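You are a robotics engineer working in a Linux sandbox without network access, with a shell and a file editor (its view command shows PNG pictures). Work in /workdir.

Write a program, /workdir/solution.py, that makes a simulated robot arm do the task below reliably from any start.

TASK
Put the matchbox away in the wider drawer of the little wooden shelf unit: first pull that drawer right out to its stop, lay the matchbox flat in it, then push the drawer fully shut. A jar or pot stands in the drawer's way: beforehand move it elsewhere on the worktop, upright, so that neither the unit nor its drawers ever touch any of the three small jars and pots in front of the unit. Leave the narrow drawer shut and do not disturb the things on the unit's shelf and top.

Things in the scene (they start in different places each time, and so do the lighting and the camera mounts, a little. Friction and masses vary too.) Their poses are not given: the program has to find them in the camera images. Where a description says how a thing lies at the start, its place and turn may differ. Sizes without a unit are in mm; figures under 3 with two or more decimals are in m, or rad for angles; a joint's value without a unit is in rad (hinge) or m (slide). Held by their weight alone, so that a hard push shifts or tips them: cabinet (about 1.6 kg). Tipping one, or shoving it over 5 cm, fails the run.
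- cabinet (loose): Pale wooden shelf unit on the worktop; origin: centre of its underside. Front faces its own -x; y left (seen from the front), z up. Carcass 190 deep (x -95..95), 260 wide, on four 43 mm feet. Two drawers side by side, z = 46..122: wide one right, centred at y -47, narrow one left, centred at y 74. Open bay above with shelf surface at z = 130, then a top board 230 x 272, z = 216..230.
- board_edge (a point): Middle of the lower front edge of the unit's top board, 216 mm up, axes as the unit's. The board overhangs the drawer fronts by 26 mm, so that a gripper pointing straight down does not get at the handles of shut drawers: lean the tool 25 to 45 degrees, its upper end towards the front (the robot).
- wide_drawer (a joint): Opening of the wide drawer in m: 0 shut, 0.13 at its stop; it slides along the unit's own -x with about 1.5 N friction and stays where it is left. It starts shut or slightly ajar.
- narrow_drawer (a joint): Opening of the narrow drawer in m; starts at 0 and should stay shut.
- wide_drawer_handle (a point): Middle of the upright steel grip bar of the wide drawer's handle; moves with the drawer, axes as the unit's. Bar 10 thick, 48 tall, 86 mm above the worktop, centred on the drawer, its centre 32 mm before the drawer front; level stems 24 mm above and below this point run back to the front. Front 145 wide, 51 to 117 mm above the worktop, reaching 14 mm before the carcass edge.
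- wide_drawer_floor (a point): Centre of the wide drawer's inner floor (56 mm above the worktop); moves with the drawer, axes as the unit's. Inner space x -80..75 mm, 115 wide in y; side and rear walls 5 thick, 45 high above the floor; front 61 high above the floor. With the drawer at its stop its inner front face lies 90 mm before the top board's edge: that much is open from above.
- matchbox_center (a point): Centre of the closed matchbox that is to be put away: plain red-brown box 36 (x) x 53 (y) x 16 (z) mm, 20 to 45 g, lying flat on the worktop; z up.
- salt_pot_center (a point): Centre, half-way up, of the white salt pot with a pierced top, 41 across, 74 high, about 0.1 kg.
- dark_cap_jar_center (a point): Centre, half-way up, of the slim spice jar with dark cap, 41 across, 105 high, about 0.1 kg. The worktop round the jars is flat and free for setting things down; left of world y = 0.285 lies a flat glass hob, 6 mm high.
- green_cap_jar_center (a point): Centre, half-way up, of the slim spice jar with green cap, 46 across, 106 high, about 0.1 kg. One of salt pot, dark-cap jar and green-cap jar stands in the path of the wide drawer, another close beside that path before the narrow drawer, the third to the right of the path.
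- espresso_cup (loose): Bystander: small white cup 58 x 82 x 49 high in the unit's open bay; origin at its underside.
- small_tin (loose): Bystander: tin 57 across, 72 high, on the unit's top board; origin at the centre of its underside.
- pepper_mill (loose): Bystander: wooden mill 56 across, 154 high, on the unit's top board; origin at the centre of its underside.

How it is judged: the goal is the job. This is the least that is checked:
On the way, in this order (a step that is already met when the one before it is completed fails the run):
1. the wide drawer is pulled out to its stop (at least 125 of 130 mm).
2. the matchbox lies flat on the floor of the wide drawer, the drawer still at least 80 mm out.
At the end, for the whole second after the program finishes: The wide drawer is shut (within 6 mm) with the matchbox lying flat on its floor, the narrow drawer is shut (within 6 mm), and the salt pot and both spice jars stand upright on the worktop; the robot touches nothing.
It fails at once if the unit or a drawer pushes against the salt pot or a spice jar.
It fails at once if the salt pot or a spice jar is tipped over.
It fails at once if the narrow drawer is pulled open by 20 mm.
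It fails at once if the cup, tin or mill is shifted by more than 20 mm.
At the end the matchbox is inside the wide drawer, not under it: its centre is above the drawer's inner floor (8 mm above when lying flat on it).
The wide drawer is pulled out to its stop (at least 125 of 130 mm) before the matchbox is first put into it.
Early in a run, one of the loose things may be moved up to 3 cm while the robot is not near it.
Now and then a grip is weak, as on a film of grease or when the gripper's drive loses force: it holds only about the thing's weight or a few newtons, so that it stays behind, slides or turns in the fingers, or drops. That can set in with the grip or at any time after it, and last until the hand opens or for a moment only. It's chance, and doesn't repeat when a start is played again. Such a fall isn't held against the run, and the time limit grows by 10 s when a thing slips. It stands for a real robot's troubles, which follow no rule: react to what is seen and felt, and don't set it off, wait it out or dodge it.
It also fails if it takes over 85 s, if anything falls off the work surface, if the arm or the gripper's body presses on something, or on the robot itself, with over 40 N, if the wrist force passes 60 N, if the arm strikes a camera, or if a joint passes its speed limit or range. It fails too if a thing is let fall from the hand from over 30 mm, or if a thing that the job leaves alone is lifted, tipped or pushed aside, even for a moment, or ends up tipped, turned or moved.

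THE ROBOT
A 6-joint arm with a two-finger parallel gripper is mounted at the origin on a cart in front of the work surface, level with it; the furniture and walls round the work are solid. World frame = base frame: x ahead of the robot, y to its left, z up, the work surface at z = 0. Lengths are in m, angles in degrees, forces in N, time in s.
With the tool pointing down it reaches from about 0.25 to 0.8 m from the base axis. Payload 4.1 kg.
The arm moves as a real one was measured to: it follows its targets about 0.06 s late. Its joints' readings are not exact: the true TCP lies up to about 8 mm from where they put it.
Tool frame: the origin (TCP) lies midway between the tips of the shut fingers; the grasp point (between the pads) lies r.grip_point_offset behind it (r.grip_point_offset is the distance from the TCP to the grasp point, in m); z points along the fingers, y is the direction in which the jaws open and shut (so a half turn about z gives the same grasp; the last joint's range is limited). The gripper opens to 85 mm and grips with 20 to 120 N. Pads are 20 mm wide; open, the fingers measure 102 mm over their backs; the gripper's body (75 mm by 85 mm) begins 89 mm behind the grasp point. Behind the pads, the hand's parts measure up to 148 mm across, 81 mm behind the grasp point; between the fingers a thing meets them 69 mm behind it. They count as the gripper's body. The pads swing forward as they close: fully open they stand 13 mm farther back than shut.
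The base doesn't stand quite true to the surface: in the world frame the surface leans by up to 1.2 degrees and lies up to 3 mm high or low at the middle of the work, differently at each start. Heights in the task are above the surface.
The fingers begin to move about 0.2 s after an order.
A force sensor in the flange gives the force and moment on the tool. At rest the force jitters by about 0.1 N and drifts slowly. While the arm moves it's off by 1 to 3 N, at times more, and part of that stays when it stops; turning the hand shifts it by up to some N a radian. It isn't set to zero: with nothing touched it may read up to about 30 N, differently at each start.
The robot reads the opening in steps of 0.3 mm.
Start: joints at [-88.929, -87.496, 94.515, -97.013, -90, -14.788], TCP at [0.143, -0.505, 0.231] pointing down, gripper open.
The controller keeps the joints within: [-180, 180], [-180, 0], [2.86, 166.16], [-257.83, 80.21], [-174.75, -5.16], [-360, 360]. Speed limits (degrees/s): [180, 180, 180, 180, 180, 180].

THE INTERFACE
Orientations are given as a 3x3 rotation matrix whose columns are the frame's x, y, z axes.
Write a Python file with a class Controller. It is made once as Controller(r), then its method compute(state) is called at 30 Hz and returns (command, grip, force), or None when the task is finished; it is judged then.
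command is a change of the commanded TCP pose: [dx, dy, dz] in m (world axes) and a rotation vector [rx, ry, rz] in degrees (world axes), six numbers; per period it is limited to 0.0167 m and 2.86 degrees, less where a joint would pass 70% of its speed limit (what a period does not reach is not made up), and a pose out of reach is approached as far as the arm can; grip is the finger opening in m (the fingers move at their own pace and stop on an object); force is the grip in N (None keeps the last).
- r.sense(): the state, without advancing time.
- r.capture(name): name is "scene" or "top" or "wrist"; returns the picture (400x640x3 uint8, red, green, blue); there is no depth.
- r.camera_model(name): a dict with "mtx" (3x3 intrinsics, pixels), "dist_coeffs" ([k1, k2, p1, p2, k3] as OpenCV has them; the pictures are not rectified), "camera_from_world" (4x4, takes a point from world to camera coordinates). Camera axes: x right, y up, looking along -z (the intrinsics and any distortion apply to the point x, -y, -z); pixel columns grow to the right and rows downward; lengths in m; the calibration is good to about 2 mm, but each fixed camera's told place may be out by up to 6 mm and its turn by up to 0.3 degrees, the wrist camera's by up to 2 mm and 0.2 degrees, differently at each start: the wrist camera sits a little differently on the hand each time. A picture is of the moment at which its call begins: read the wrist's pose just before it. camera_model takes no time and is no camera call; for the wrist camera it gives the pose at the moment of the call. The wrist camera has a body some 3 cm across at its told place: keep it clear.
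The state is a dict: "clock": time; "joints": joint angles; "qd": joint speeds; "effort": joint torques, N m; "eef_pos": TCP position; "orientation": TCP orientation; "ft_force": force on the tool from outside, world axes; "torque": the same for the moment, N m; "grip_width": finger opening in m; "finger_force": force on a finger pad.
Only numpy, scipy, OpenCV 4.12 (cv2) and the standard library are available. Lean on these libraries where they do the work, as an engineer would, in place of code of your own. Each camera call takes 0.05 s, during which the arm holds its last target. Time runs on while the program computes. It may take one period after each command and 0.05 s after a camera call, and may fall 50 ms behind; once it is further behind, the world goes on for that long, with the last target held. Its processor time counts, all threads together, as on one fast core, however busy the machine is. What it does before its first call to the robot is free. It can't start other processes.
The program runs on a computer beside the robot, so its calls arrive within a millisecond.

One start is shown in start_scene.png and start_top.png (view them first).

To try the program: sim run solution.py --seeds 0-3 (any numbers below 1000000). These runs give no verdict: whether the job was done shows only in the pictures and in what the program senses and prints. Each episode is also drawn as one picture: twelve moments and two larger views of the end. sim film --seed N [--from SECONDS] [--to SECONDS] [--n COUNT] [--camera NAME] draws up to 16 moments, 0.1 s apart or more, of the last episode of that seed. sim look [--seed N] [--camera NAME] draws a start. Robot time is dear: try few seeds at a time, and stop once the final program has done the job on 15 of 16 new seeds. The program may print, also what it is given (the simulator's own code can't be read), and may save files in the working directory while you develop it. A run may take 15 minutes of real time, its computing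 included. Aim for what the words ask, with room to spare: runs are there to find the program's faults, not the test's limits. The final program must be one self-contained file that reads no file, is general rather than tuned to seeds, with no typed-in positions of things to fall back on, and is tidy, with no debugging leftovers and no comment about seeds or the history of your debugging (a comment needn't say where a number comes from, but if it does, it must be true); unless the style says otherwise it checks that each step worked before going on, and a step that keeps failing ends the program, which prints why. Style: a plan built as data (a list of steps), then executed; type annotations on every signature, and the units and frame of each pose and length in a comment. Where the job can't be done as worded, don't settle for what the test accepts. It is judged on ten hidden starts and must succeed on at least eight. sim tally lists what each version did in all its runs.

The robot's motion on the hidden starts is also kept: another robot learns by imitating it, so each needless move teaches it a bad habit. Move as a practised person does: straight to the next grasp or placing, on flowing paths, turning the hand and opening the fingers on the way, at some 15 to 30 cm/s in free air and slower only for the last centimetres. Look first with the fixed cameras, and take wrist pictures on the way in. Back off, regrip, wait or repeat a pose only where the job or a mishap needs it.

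View /workdir/start_scene.png

View /workdir/start_top.png

```bash
cd /workdir; ls -la; sim --help; sim run --help; sim look --help; sim film --help; nproc; python3 -c "import cv2,scipy,numpy,sys;print(cv2.__version__,scipy.__version__,numpy.__version__,sys.version)"; pip list 2>/dev/null
```

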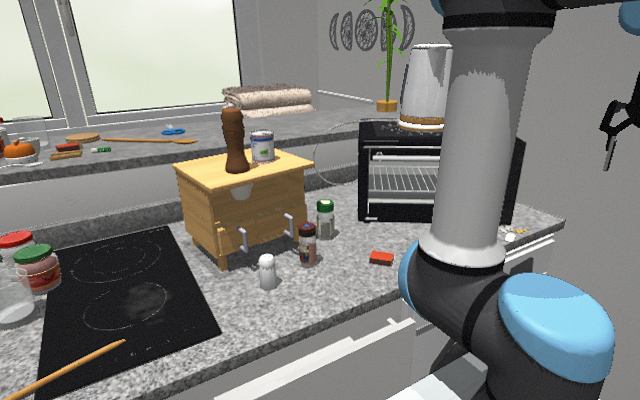

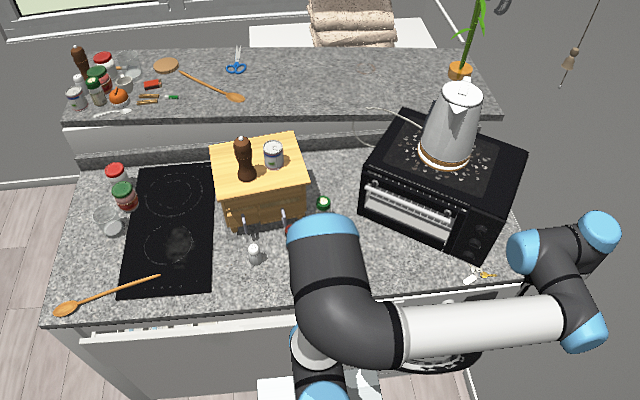

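```text
total 904
drwxr-xr-x  3 agent agent   4096 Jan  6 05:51 .
drwxr-xr-x 23 root  root    4096 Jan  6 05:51 ..
drwxr-xr-x  2 agent agent   4096 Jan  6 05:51 pics
-rw-r--r--  1 agent agent 456912 Jan  1  1970 start_scene.png
-rw-r--r--  1 agent agent 453337 Jan  1  1970 start_top.png
usage: sim [-h] {run,look,film,tally} ...

positional arguments:
  {run,look,film,tally}

options:
  -h, --help            show this help message and exit
usage: sim run [-h] [--seeds SEEDS] [--film] program

positional arguments:
  program

options:
  -h, --help     show this help message and exit
  --seeds SEEDS
  --film
usage: sim look [-h] [--seed SEED] [--camera CAMERA]

options:
  -h, --help       show this help message and exit
  --seed SEED
  --camera CAMERA
usage: sim film [-h] [--seed SEED] [--from START] [--to STOP] [--n N]
                [--camera CAMERA]

options:
  -h, --help       show this help message and exit
  --seed SEED
  --from START
  --to STOP
  --n N
  --camera CAMERA
4
4.12.0 1.16.1 2.3.5 3.13.15 (main, Aug  5 2026, 12:25:43) [GCC 15.3.0]
```

```bash
cd /workdir; mkdir -p d; cat > probe.py <<'E'
import numpy as np, cv2, pickle, time, os, glob
class Controller:
    def __init__(s,r):
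        s.r=r
        print([a for a in dir(r) if not a.startswith('_')], r.grip_point_offset)
        d={'state':r.sense()}
        for n in ['scene','top','wrist']:
            d[n]=(r.capture(n),r.camera_model(n))
        k=len(glob.glob('/workdir/d/p*.pkl'))
        pickle.dump(d,open(f'/workdir/d/p{k}.pkl','wb'))
        if k==0:
            np.set_printoptions(precision=4,suppress=True)
            print(d['state'])
            for n in ['scene','top','wrist']: print(n,d[n][1],np.linalg.inv(d[n][1]['camera_from_world']))
    def compute(s,st): return None
E
time sim run probe.py --seeds 0-7; ls d pics
```

```text
seed 0: ran (1.45 s)
  peaks (forces smoothed over 0.04 s; joint_speed as a share of its limit): {'wrist_N': 0.02, 'joint_speed': 0.0}
  printed:
    ['MotionError', 'camera_model', 'capture', 'grip_point_offset', 'sense'] 0.0188
seed 1: ran (1.45 s)
  peaks (forces smoothed over 0.04 s; joint_speed as a share of its limit): {'wrist_N': 0.02, 'joint_speed': 0.0}
  printed:
    ['MotionError', 'camera_model', 'capture', 'grip_point_offset', 'sense'] 0.0188
seed 2: ran (1.45 s)
  peaks (forces smoothed over 0.04 s; joint_speed as a share of its limit): {'wrist_N': 0.02, 'joint_speed': 0.0}
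  printed:
    ['MotionError', 'camera_model', 'capture', 'grip_point_offset', 'sense'] 0.0188
    {'clock': 0.0, 'joints': array([-88.9283, -87.4962,  94.5153, -97.0132, -90.0002, -14.7878]), 'qd': array([-0.0234, -0.0368,  0.0495,  0.029 ,  0.0417, -0.0527]), 'effort': array([ -0.3042, -24.5219, -22.9771,  -2.526 ,  -0.0013,  -0.0037]), 'eef_pos': array([ 0.1435, -0.505 ,  0.2312]), 'orientation': array([[ 0.2733, -0.9619, -0.    ],
           [-0.9619, -0.2733,  0.0001],
           [-0.0001, -0.    , -1.    ]]), 'ft_force': array([ -0.312 ,  -2.3743, -10.3713]), 'torque': array([ 0.0474, -0.1585,  0.0356]), 'finger_force': 0.0, 'grip_width': 0.08547}
    scene {'mtx': array([[385.1788,   0.    , 322.3194],
           [  0.    , 385.1788, 198.03  ],
           [  0.    ,   0.    ,   1.    ]]), 'dist_coeffs': array([0.0119, 0.    , 0.    , 0.    , 0.    ]), 'camera_from_world': array([[-0.512 , -0.8589, -0.0123,  0.2538],
           [ 0.3092, -0.1977,  0.9302, -0.3272],
           [-0.8014,  0.4725,  0.3668, -0.4927],
           [ 0.    ,  0.    ,  0.    ,  1.    ]])} [[-0.512   0.3092 -0.8014 -0.1637]
     [-0.8589 -0.1977  0.4725  0.3861]
     [-0.0123  0.9302  0.3668  0.4882]
     [ 0.      0.      0.      1.    ]]
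    top {'mtx': array([[443.9174,   0.    , 316.192 ],
           [  0.    , 443.9174, 198.0939],
           [  0.    ,   0.    ,   1.    ]]), 'dist_coeffs': array([-0.112,  0.   ,  0.   ,  0.   ,  0.   ]), 'camera_from_world': array([[-0.1143, -0.9929, -0.0335,  0.0297],
           [ 0.7868, -0.1111,  0.6071, -0.5684],
           [-0.6065,  0.0431,  0.7939, -1.0877],
           [ 0.    ,  0.    ,  0.    ,  1.    ]])} [[-0.1143  0.7868 -0.6065 -0.2091]
     [-0.9929 -0.1111  0.0431  0.0132]
     [-0.0335  0.6071  0.7939  1.2096]
     [ 0.      0.      0.      1.    ]]
    wrist {'mtx': array([[443.1147,   0.    , 322.0949],
           [  0.    , 443.1147, 196.9701],
           [  0.    ,   0.    ,   1.    ]]), 'dist_coeffs': array([0.0033, 0.    , 0.    , 0.    , 0.    ]), 'camera_from_world': array([[-0.9619, -0.2735, -0.0007,  0.0043],
           [ 0.2661, -0.935 , -0.2344, -0.4802],
           [ 0.0635, -0.2257,  0.9721, -0.5477],
           [ 0.    ,  0.    ,  0.    ,  1.    ]])} [[-0.9619  0.2661  0.0635  0.1666]
     [-0.2735 -0.935  -0.2257 -0.5714]
     [-0.0007 -0.2344  0.9721  0.4199]
     [ 0.      0.      0.      1.    ]]
seed 3: ran (1.45 s)
  peaks (forces smoothed over 0.04 s; joint_speed as a share of its limit): {'wrist_N': 0.03, 'joint_speed': 0.0}
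  printed:
    ['MotionError', 'camera_model', 'capture', 'grip_point_offset', 'sense'] 0.0188
seed 4: ran (1.45 s)
  peaks (forces smoothed over 0.04 s; joint_speed as a share of its limit): {'wrist_N': 0.03, 'joint_speed': 0.0}
  printed:
    ['MotionError', 'camera_model', 'capture', 'grip_point_offset', 'sense'] 0.0188
seed 5: ran (1.45 s)
  peaks (forces smoothed over 0.04 s; joint_speed as a share of its limit): {'wrist_N': 0.02, 'joint_speed': 0.0}
  printed:
    ['MotionError', 'camera_model', 'capture', 'grip_point_offset', 'sense'] 0.0188
seed 6: ran (1.45 s)
  peaks (forces smoothed over 0.04 s; joint_speed as a share of its limit): {'wrist_N': 0.02, 'joint_speed': 0.0}
  printed:
    ['MotionError', 'camera_model', 'capture', 'grip_point_offset', 'sense'] 0.0188
seed 7: ran (1.45 s)
  peaks (forces smoothed over 0.04 s; joint_speed as a share of its limit): {'wrist_N': 0.03, 'joint_speed': 0.0}
  printed:
    ['MotionError', 'camera_model', 'capture', 'grip_point_offset', 'sense'] 0.0188
8 run
d:
p0.pkl
p1.pkl
p2.pkl
p3.pkl
p4.pkl
p5.pkl
p6.pkl
p7.pkl

pics:

real	0m15.753s
user	0m0.030s
sys	0m0.008s
```

```bash
cd /workdir; ls run; cat > v.py <<'E'
import pickle,cv2,numpy as np
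np.set_printoptions(precision=3,suppress=True,linewidth=150)
S=[];T=[]
for k in range(8):
    d=pickle.load(open(f'd/p{k}.pkl','rb'))
    S.append(cv2.resize(d['scene'][0][90:330,130:450,::-1],None,fx=2,fy=2,interpolation=cv2.INTER_CUBIC))
    T.append(cv2.resize(d['top'][0][100:340,150:470,::-1],None,fx=2,fy=2,interpolation=cv2.INTER_CUBIC))
    for n in ['scene','top']:
        print(k,n,np.linalg.inv(d[n][1]['camera_from_world'])[:3,2:].T.ravel(),d[n][1]['mtx'][0],d[n][1]['dist_coeffs'][0])
    st=d['state'];E=np.eye(4);E[:3,:3]=st['orientation'];E[:3,3]=st['eef_pos']
    print((np.linalg.inv(E)@np.linalg.inv(d['wrist'][1]['camera_from_world']))[:3].ravel(), st['joints'])
cv2.imwrite('d/S.png',np.vstack([np.hstack(S[i:i+2]) for i in range(0,8,2)]))
cv2.imwrite('d/T.png',np.vstack([np.hstack(T[i:i+2]) for i in range(0,8,2)]))
cv2.imwrite('d/W.png',d['wrist'][0][...,::-1])
E
python3 v.py
```

View /workdir/d/S.png

View /workdir/d/T.png

View /workdir/d/W.png

```text
0 scene [-0.801  0.472  0.367 -0.164  0.386  0.488] [385.179   0.    322.319] 0.011878898237756171
0 top [-0.607  0.043  0.794 -0.209  0.013  1.21 ] [443.917   0.    316.192] -0.11200821442543869
[ 0.     0.972  0.234  0.07   1.    -0.     0.001 -0.004  0.001  0.234 -0.972 -0.189] [-88.928 -87.496  94.515 -97.013 -90.    -14.788]
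1 scene [-0.816  0.466  0.341 -0.162  0.402  0.475] [385.179   0.    322.319] 0.011878898237756171
1 top [-0.615  0.048  0.787 -0.213  0.023  1.189] [443.917   0.    316.192] -0.11200821442543869
[ 0.     0.972  0.234  0.07   1.    -0.     0.001 -0.004  0.001  0.234 -0.972 -0.189] [-88.929 -87.496  94.515 -97.013 -90.    -14.788]
2 scene [-0.803  0.467  0.37  -0.133  0.412  0.491] [385.179   0.    322.319] 0.011878898237756171
2 top [-0.583  0.066  0.81  -0.171  0.039  1.196] [443.917   0.    316.192] -0.11200821442543869
[ 0.     0.972  0.234  0.07   1.    -0.     0.001 -0.004  0.001  0.234 -0.972 -0.189] [-88.929 -87.496  94.515 -97.013 -90.    -14.788]
3 scene [-0.796  0.486  0.36  -0.157  0.388  0.485] [385.179   0.    322.319] 0.011878898237756171
3 top [-0.613  0.051  0.789 -0.19   0.035  1.192] [443.917   0.    316.192] -0.11200821442543869
[ 0.     0.972  0.234  0.07   1.    -0.     0.001 -0.004  0.001  0.234 -0.972 -0.189] [-88.929 -87.496  94.515 -97.013 -90.    -14.788]
4 scene [-0.818  0.469  0.333 -0.15   0.413  0.485] [385.179   0.    322.319] 0.011878898237756171
4 top [-0.615  0.048  0.787 -0.214  0.015  1.211] [443.917   0.    316.192] -0.11200821442543869
[ 0.     0.972  0.234  0.07   1.    -0.     0.001 -0.004  0.001  0.234 -0.972 -0.189] [-88.929 -87.496  94.515 -97.013 -90.    -14.788]
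5 scene [-0.795  0.482  0.368 -0.132  0.419  0.517] [385.179   0.    322.319] 0.011878898237756171
5 top [-0.586  0.046  0.809 -0.189  0.013  1.225] [443.917   0.    316.192] -0.11200821442543869
[ 0.     0.972  0.234  0.07   1.    -0.     0.001 -0.004  0.001  0.234 -0.972 -0.189] [-88.929 -87.496  94.515 -97.013 -90.    -14.788]
6 scene [-0.82   0.474  0.32  -0.176  0.392  0.475] [385.179   0.    322.319] 0.011878898237756171
6 top [-0.614  0.071  0.786 -0.201  0.027  1.175] [443.917   0.    316.192] -0.11200821442543869
[ 0.     0.972  0.234  0.07   1.    -0.     0.001 -0.004  0.001  0.234 -0.972 -0.189] [-88.929 -87.496  94.515 -97.013 -90.    -14.788]
7 scene [-0.787  0.483  0.383 -0.14   0.417  0.511] [385.179   0.    322.319] 0.011878898237756171
7 top [-0.603  0.071  0.794 -0.175  0.04   1.192] [443.917   0.    316.192] -0.11200821442543869
[ 0.     0.972  0.234  0.07   1.    -0.     0.001 -0.004  0.001  0.234 -0.972 -0.189] [-88.929 -87.496  94.515 -97.013 -90.    -14.788]
ls: cannot access 'run': No such file or directory
```

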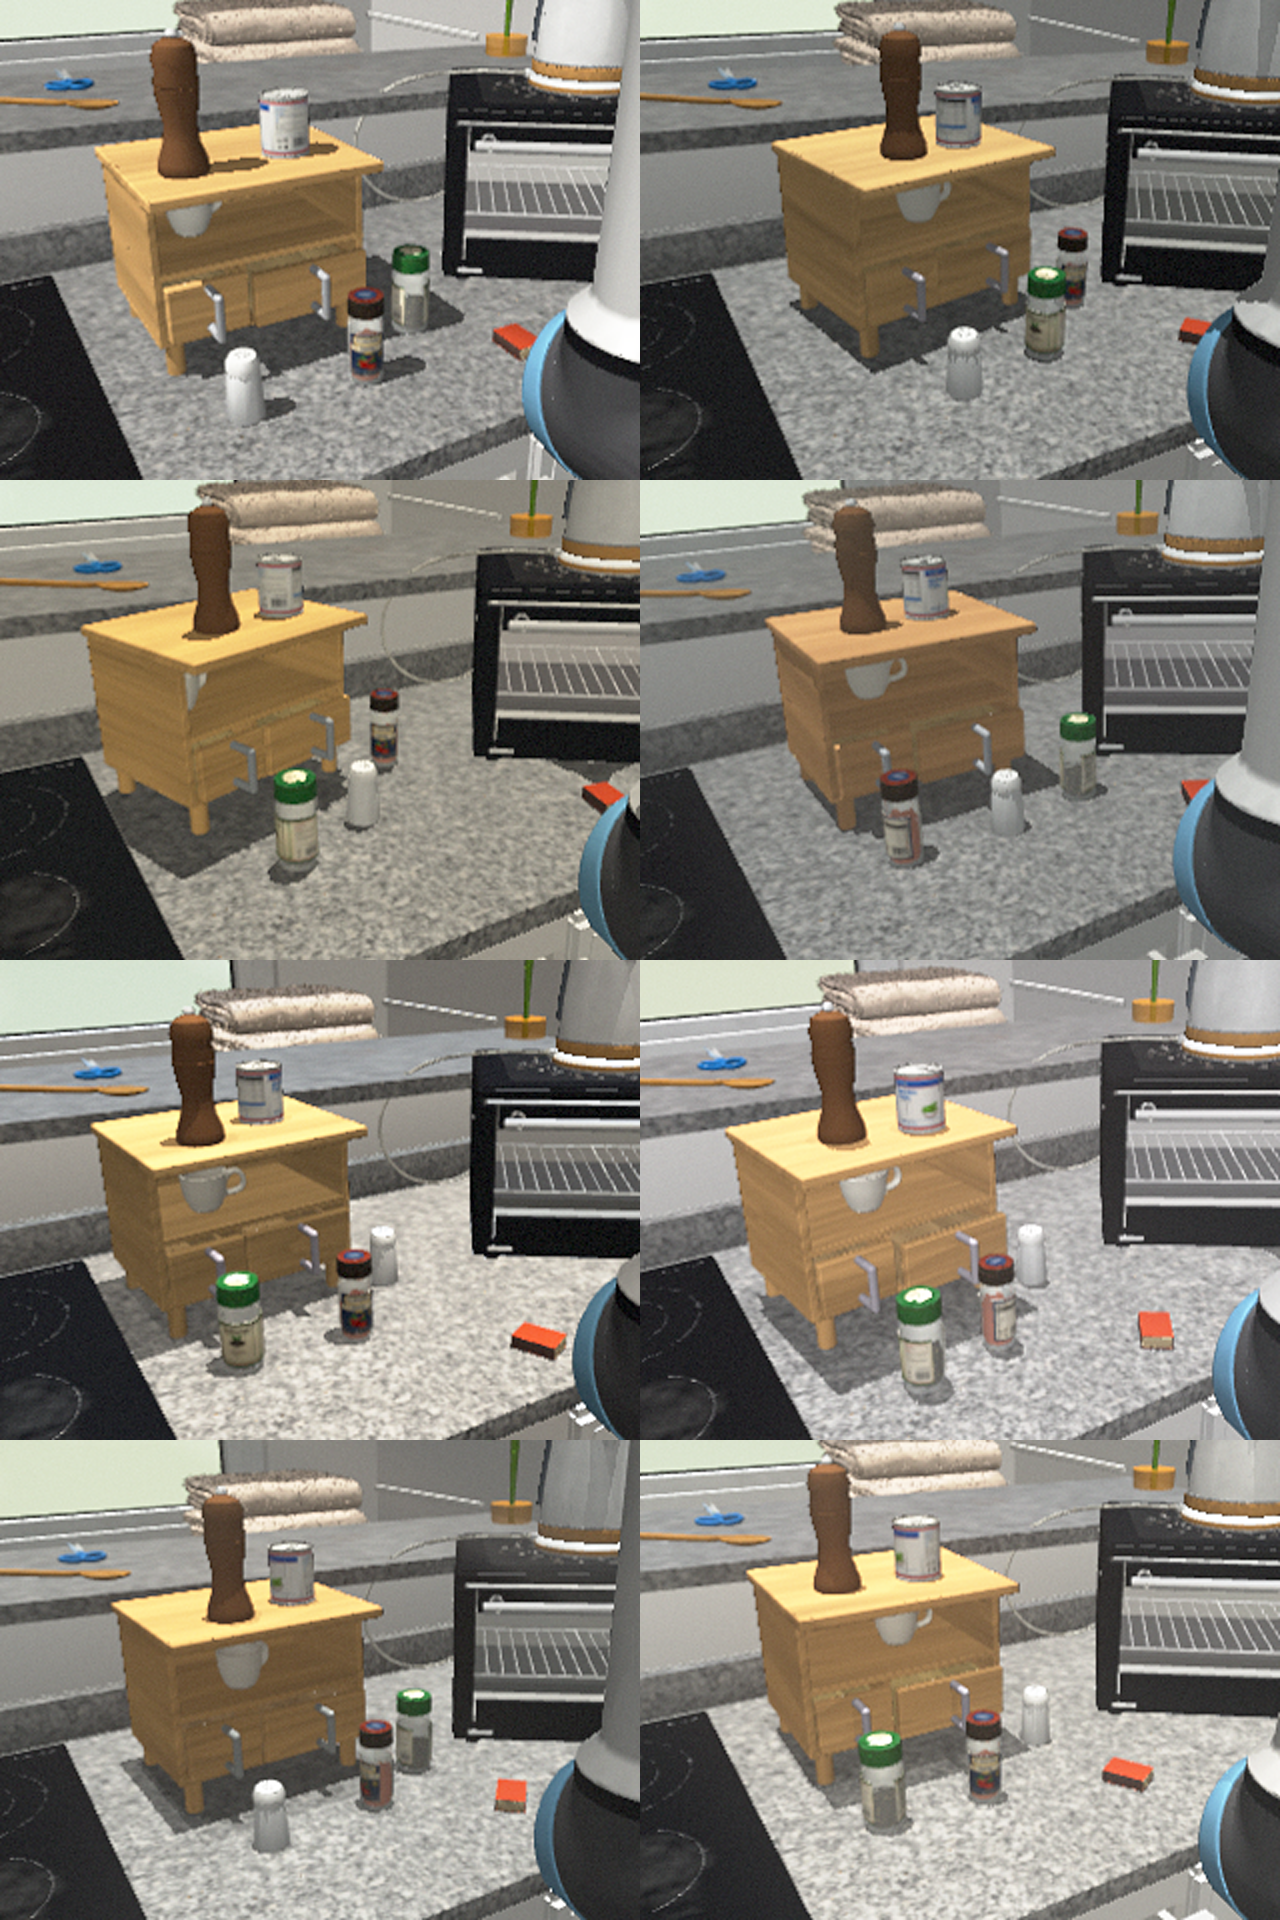

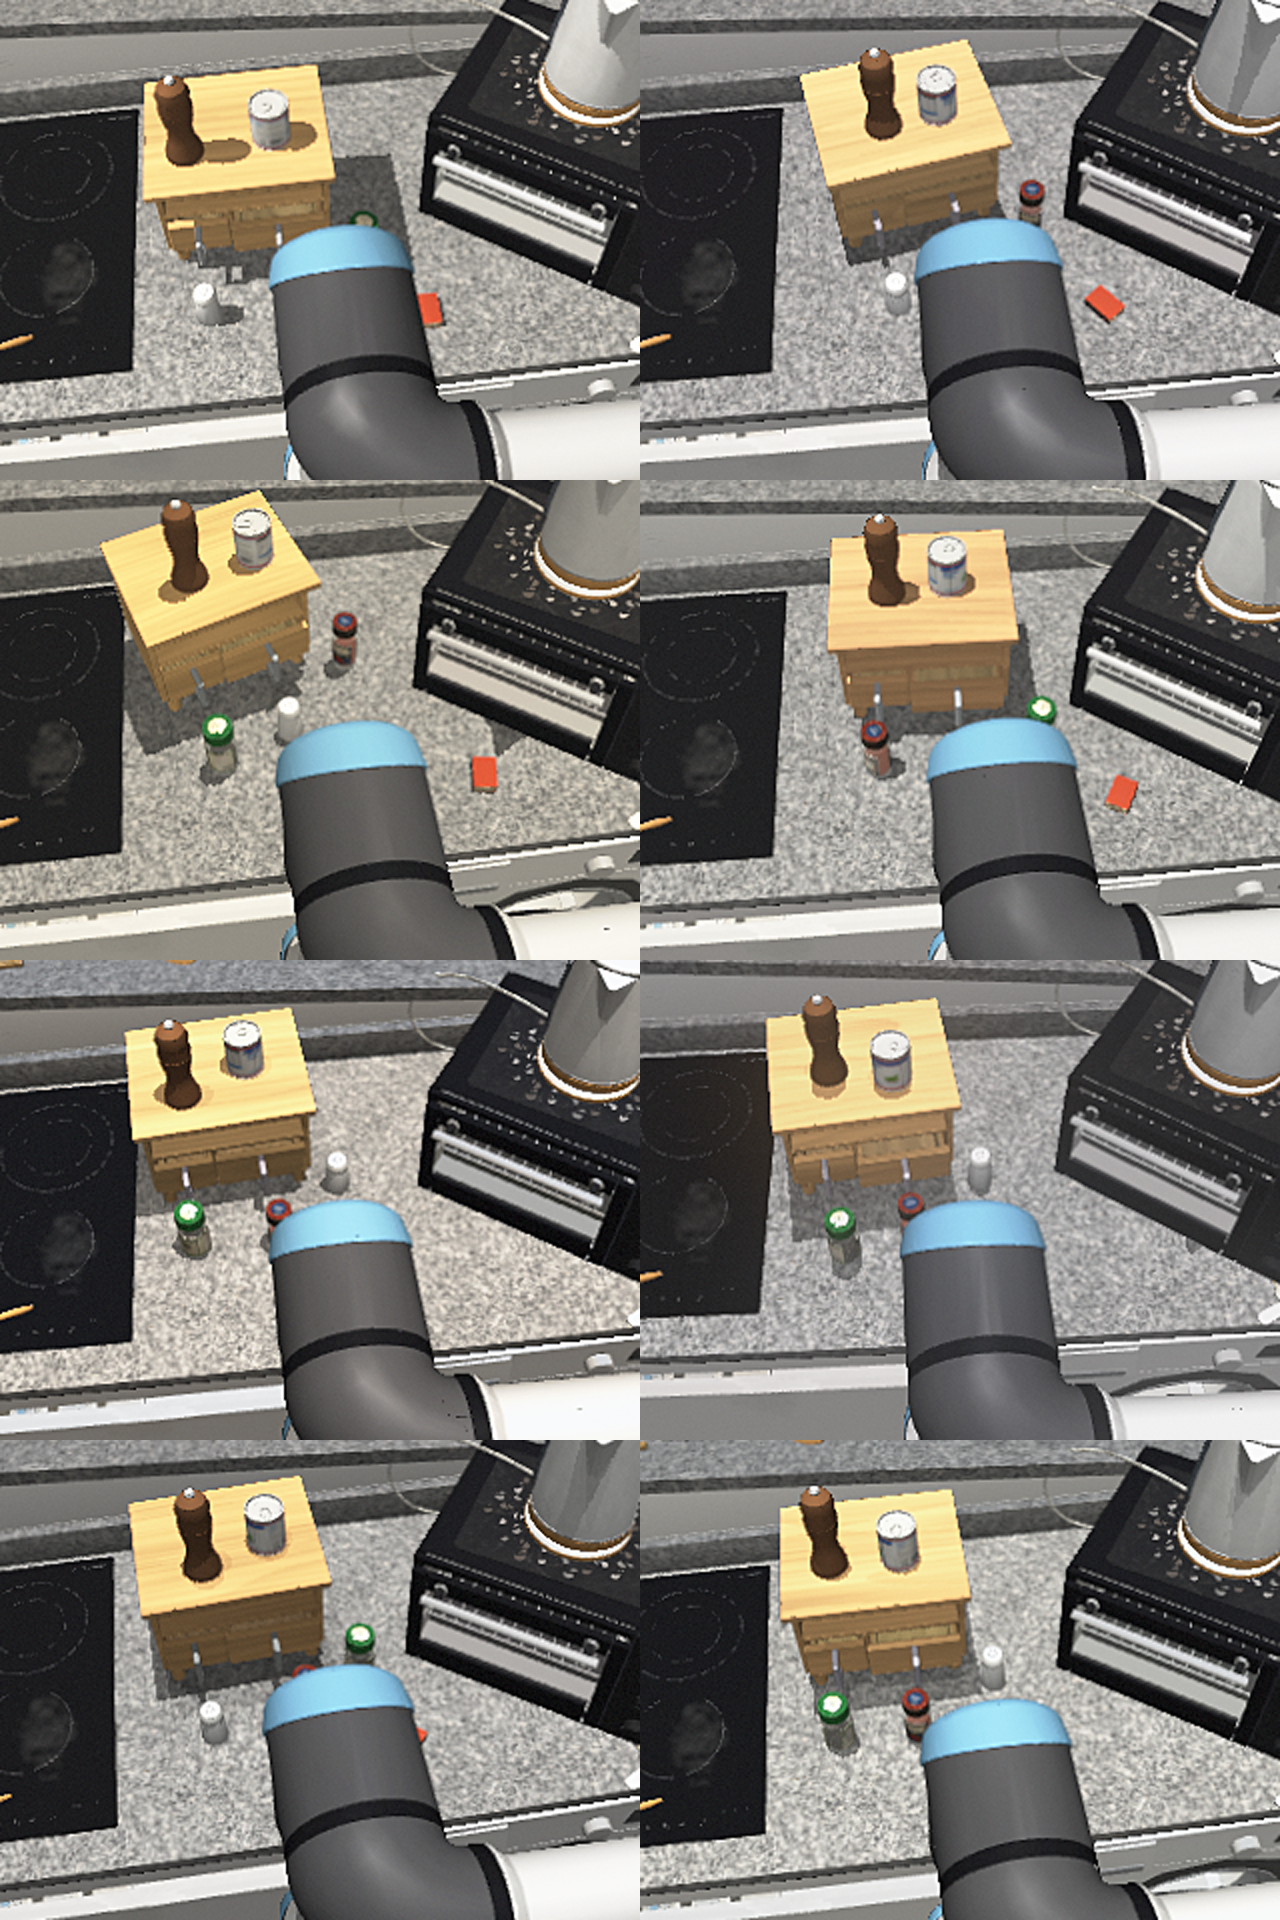

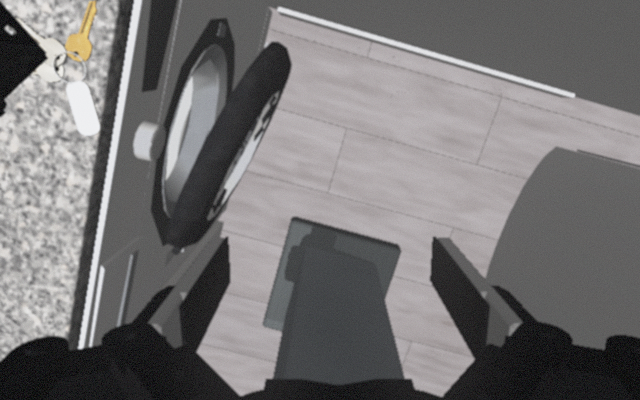

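```bash
cd /workdir; cat > geo.py <<'E'
import pickle,cv2,numpy as np
np.set_printoptions(precision=4,suppress=True,linewidth=150)
def proj(m,P):
    P=np.asarray(P,float);T=m['camera_from_world'];c=P@T[:3,:3].T+T[:3,3]
    x=c[...,0]/-c[...,2];y=c[...,1]/c[...,2];f=1+m['dist_coeffs'][0]*(x*x+y*y);K=m['mtx']
    return np.stack([K[0,0]*x*f+K[0,2],K[1,1]*y*f+K[1,2]],-1)
def ortho(img,m,z,x0=0.2,x1=0.95,y0=-0.55,y1=0.5,res=0.001,grid=True):
    xs=np.arange(x1,x0,-res);ys=np.arange(y1,y0,-res)
    X,Y=np.meshgrid(xs,ys,indexing='ij')
    uv=proj(m,np.stack([X,Y,0*X+z],-1)).astype(np.float32)
    o=cv2.remap(img,uv[...,0],uv[...,1],cv2.INTER_CUBIC)[...,::-1].copy()
    if grid:
        for x in np.arange(0,1,0.1):
            r=int((x1-x)/res);cv2.line(o,(0,r),(9999,r),(0,255,255),1);cv2.putText(o,f'{x:.1f}',(0,r),0,0.5,(0,0,255),1)
        for y in np.arange(-1,1,0.1):
            c=int((y1-y)/res);cv2.line(o,(c,0),(c,9999),(0,255,255),1);cv2.putText(o,f'{y:.1f}',(c,12),0,0.5,(0,0,255),1)
    return o
E
python3 -c "
from geo import *
d=pickle.load(open('d/p2.pkl','rb'))
cv2.imwrite('d/o.png',np.vstack([ortho(*d['top'],0),ortho(*d['scene'],0)]))
"
```

View /workdir/d/o.png

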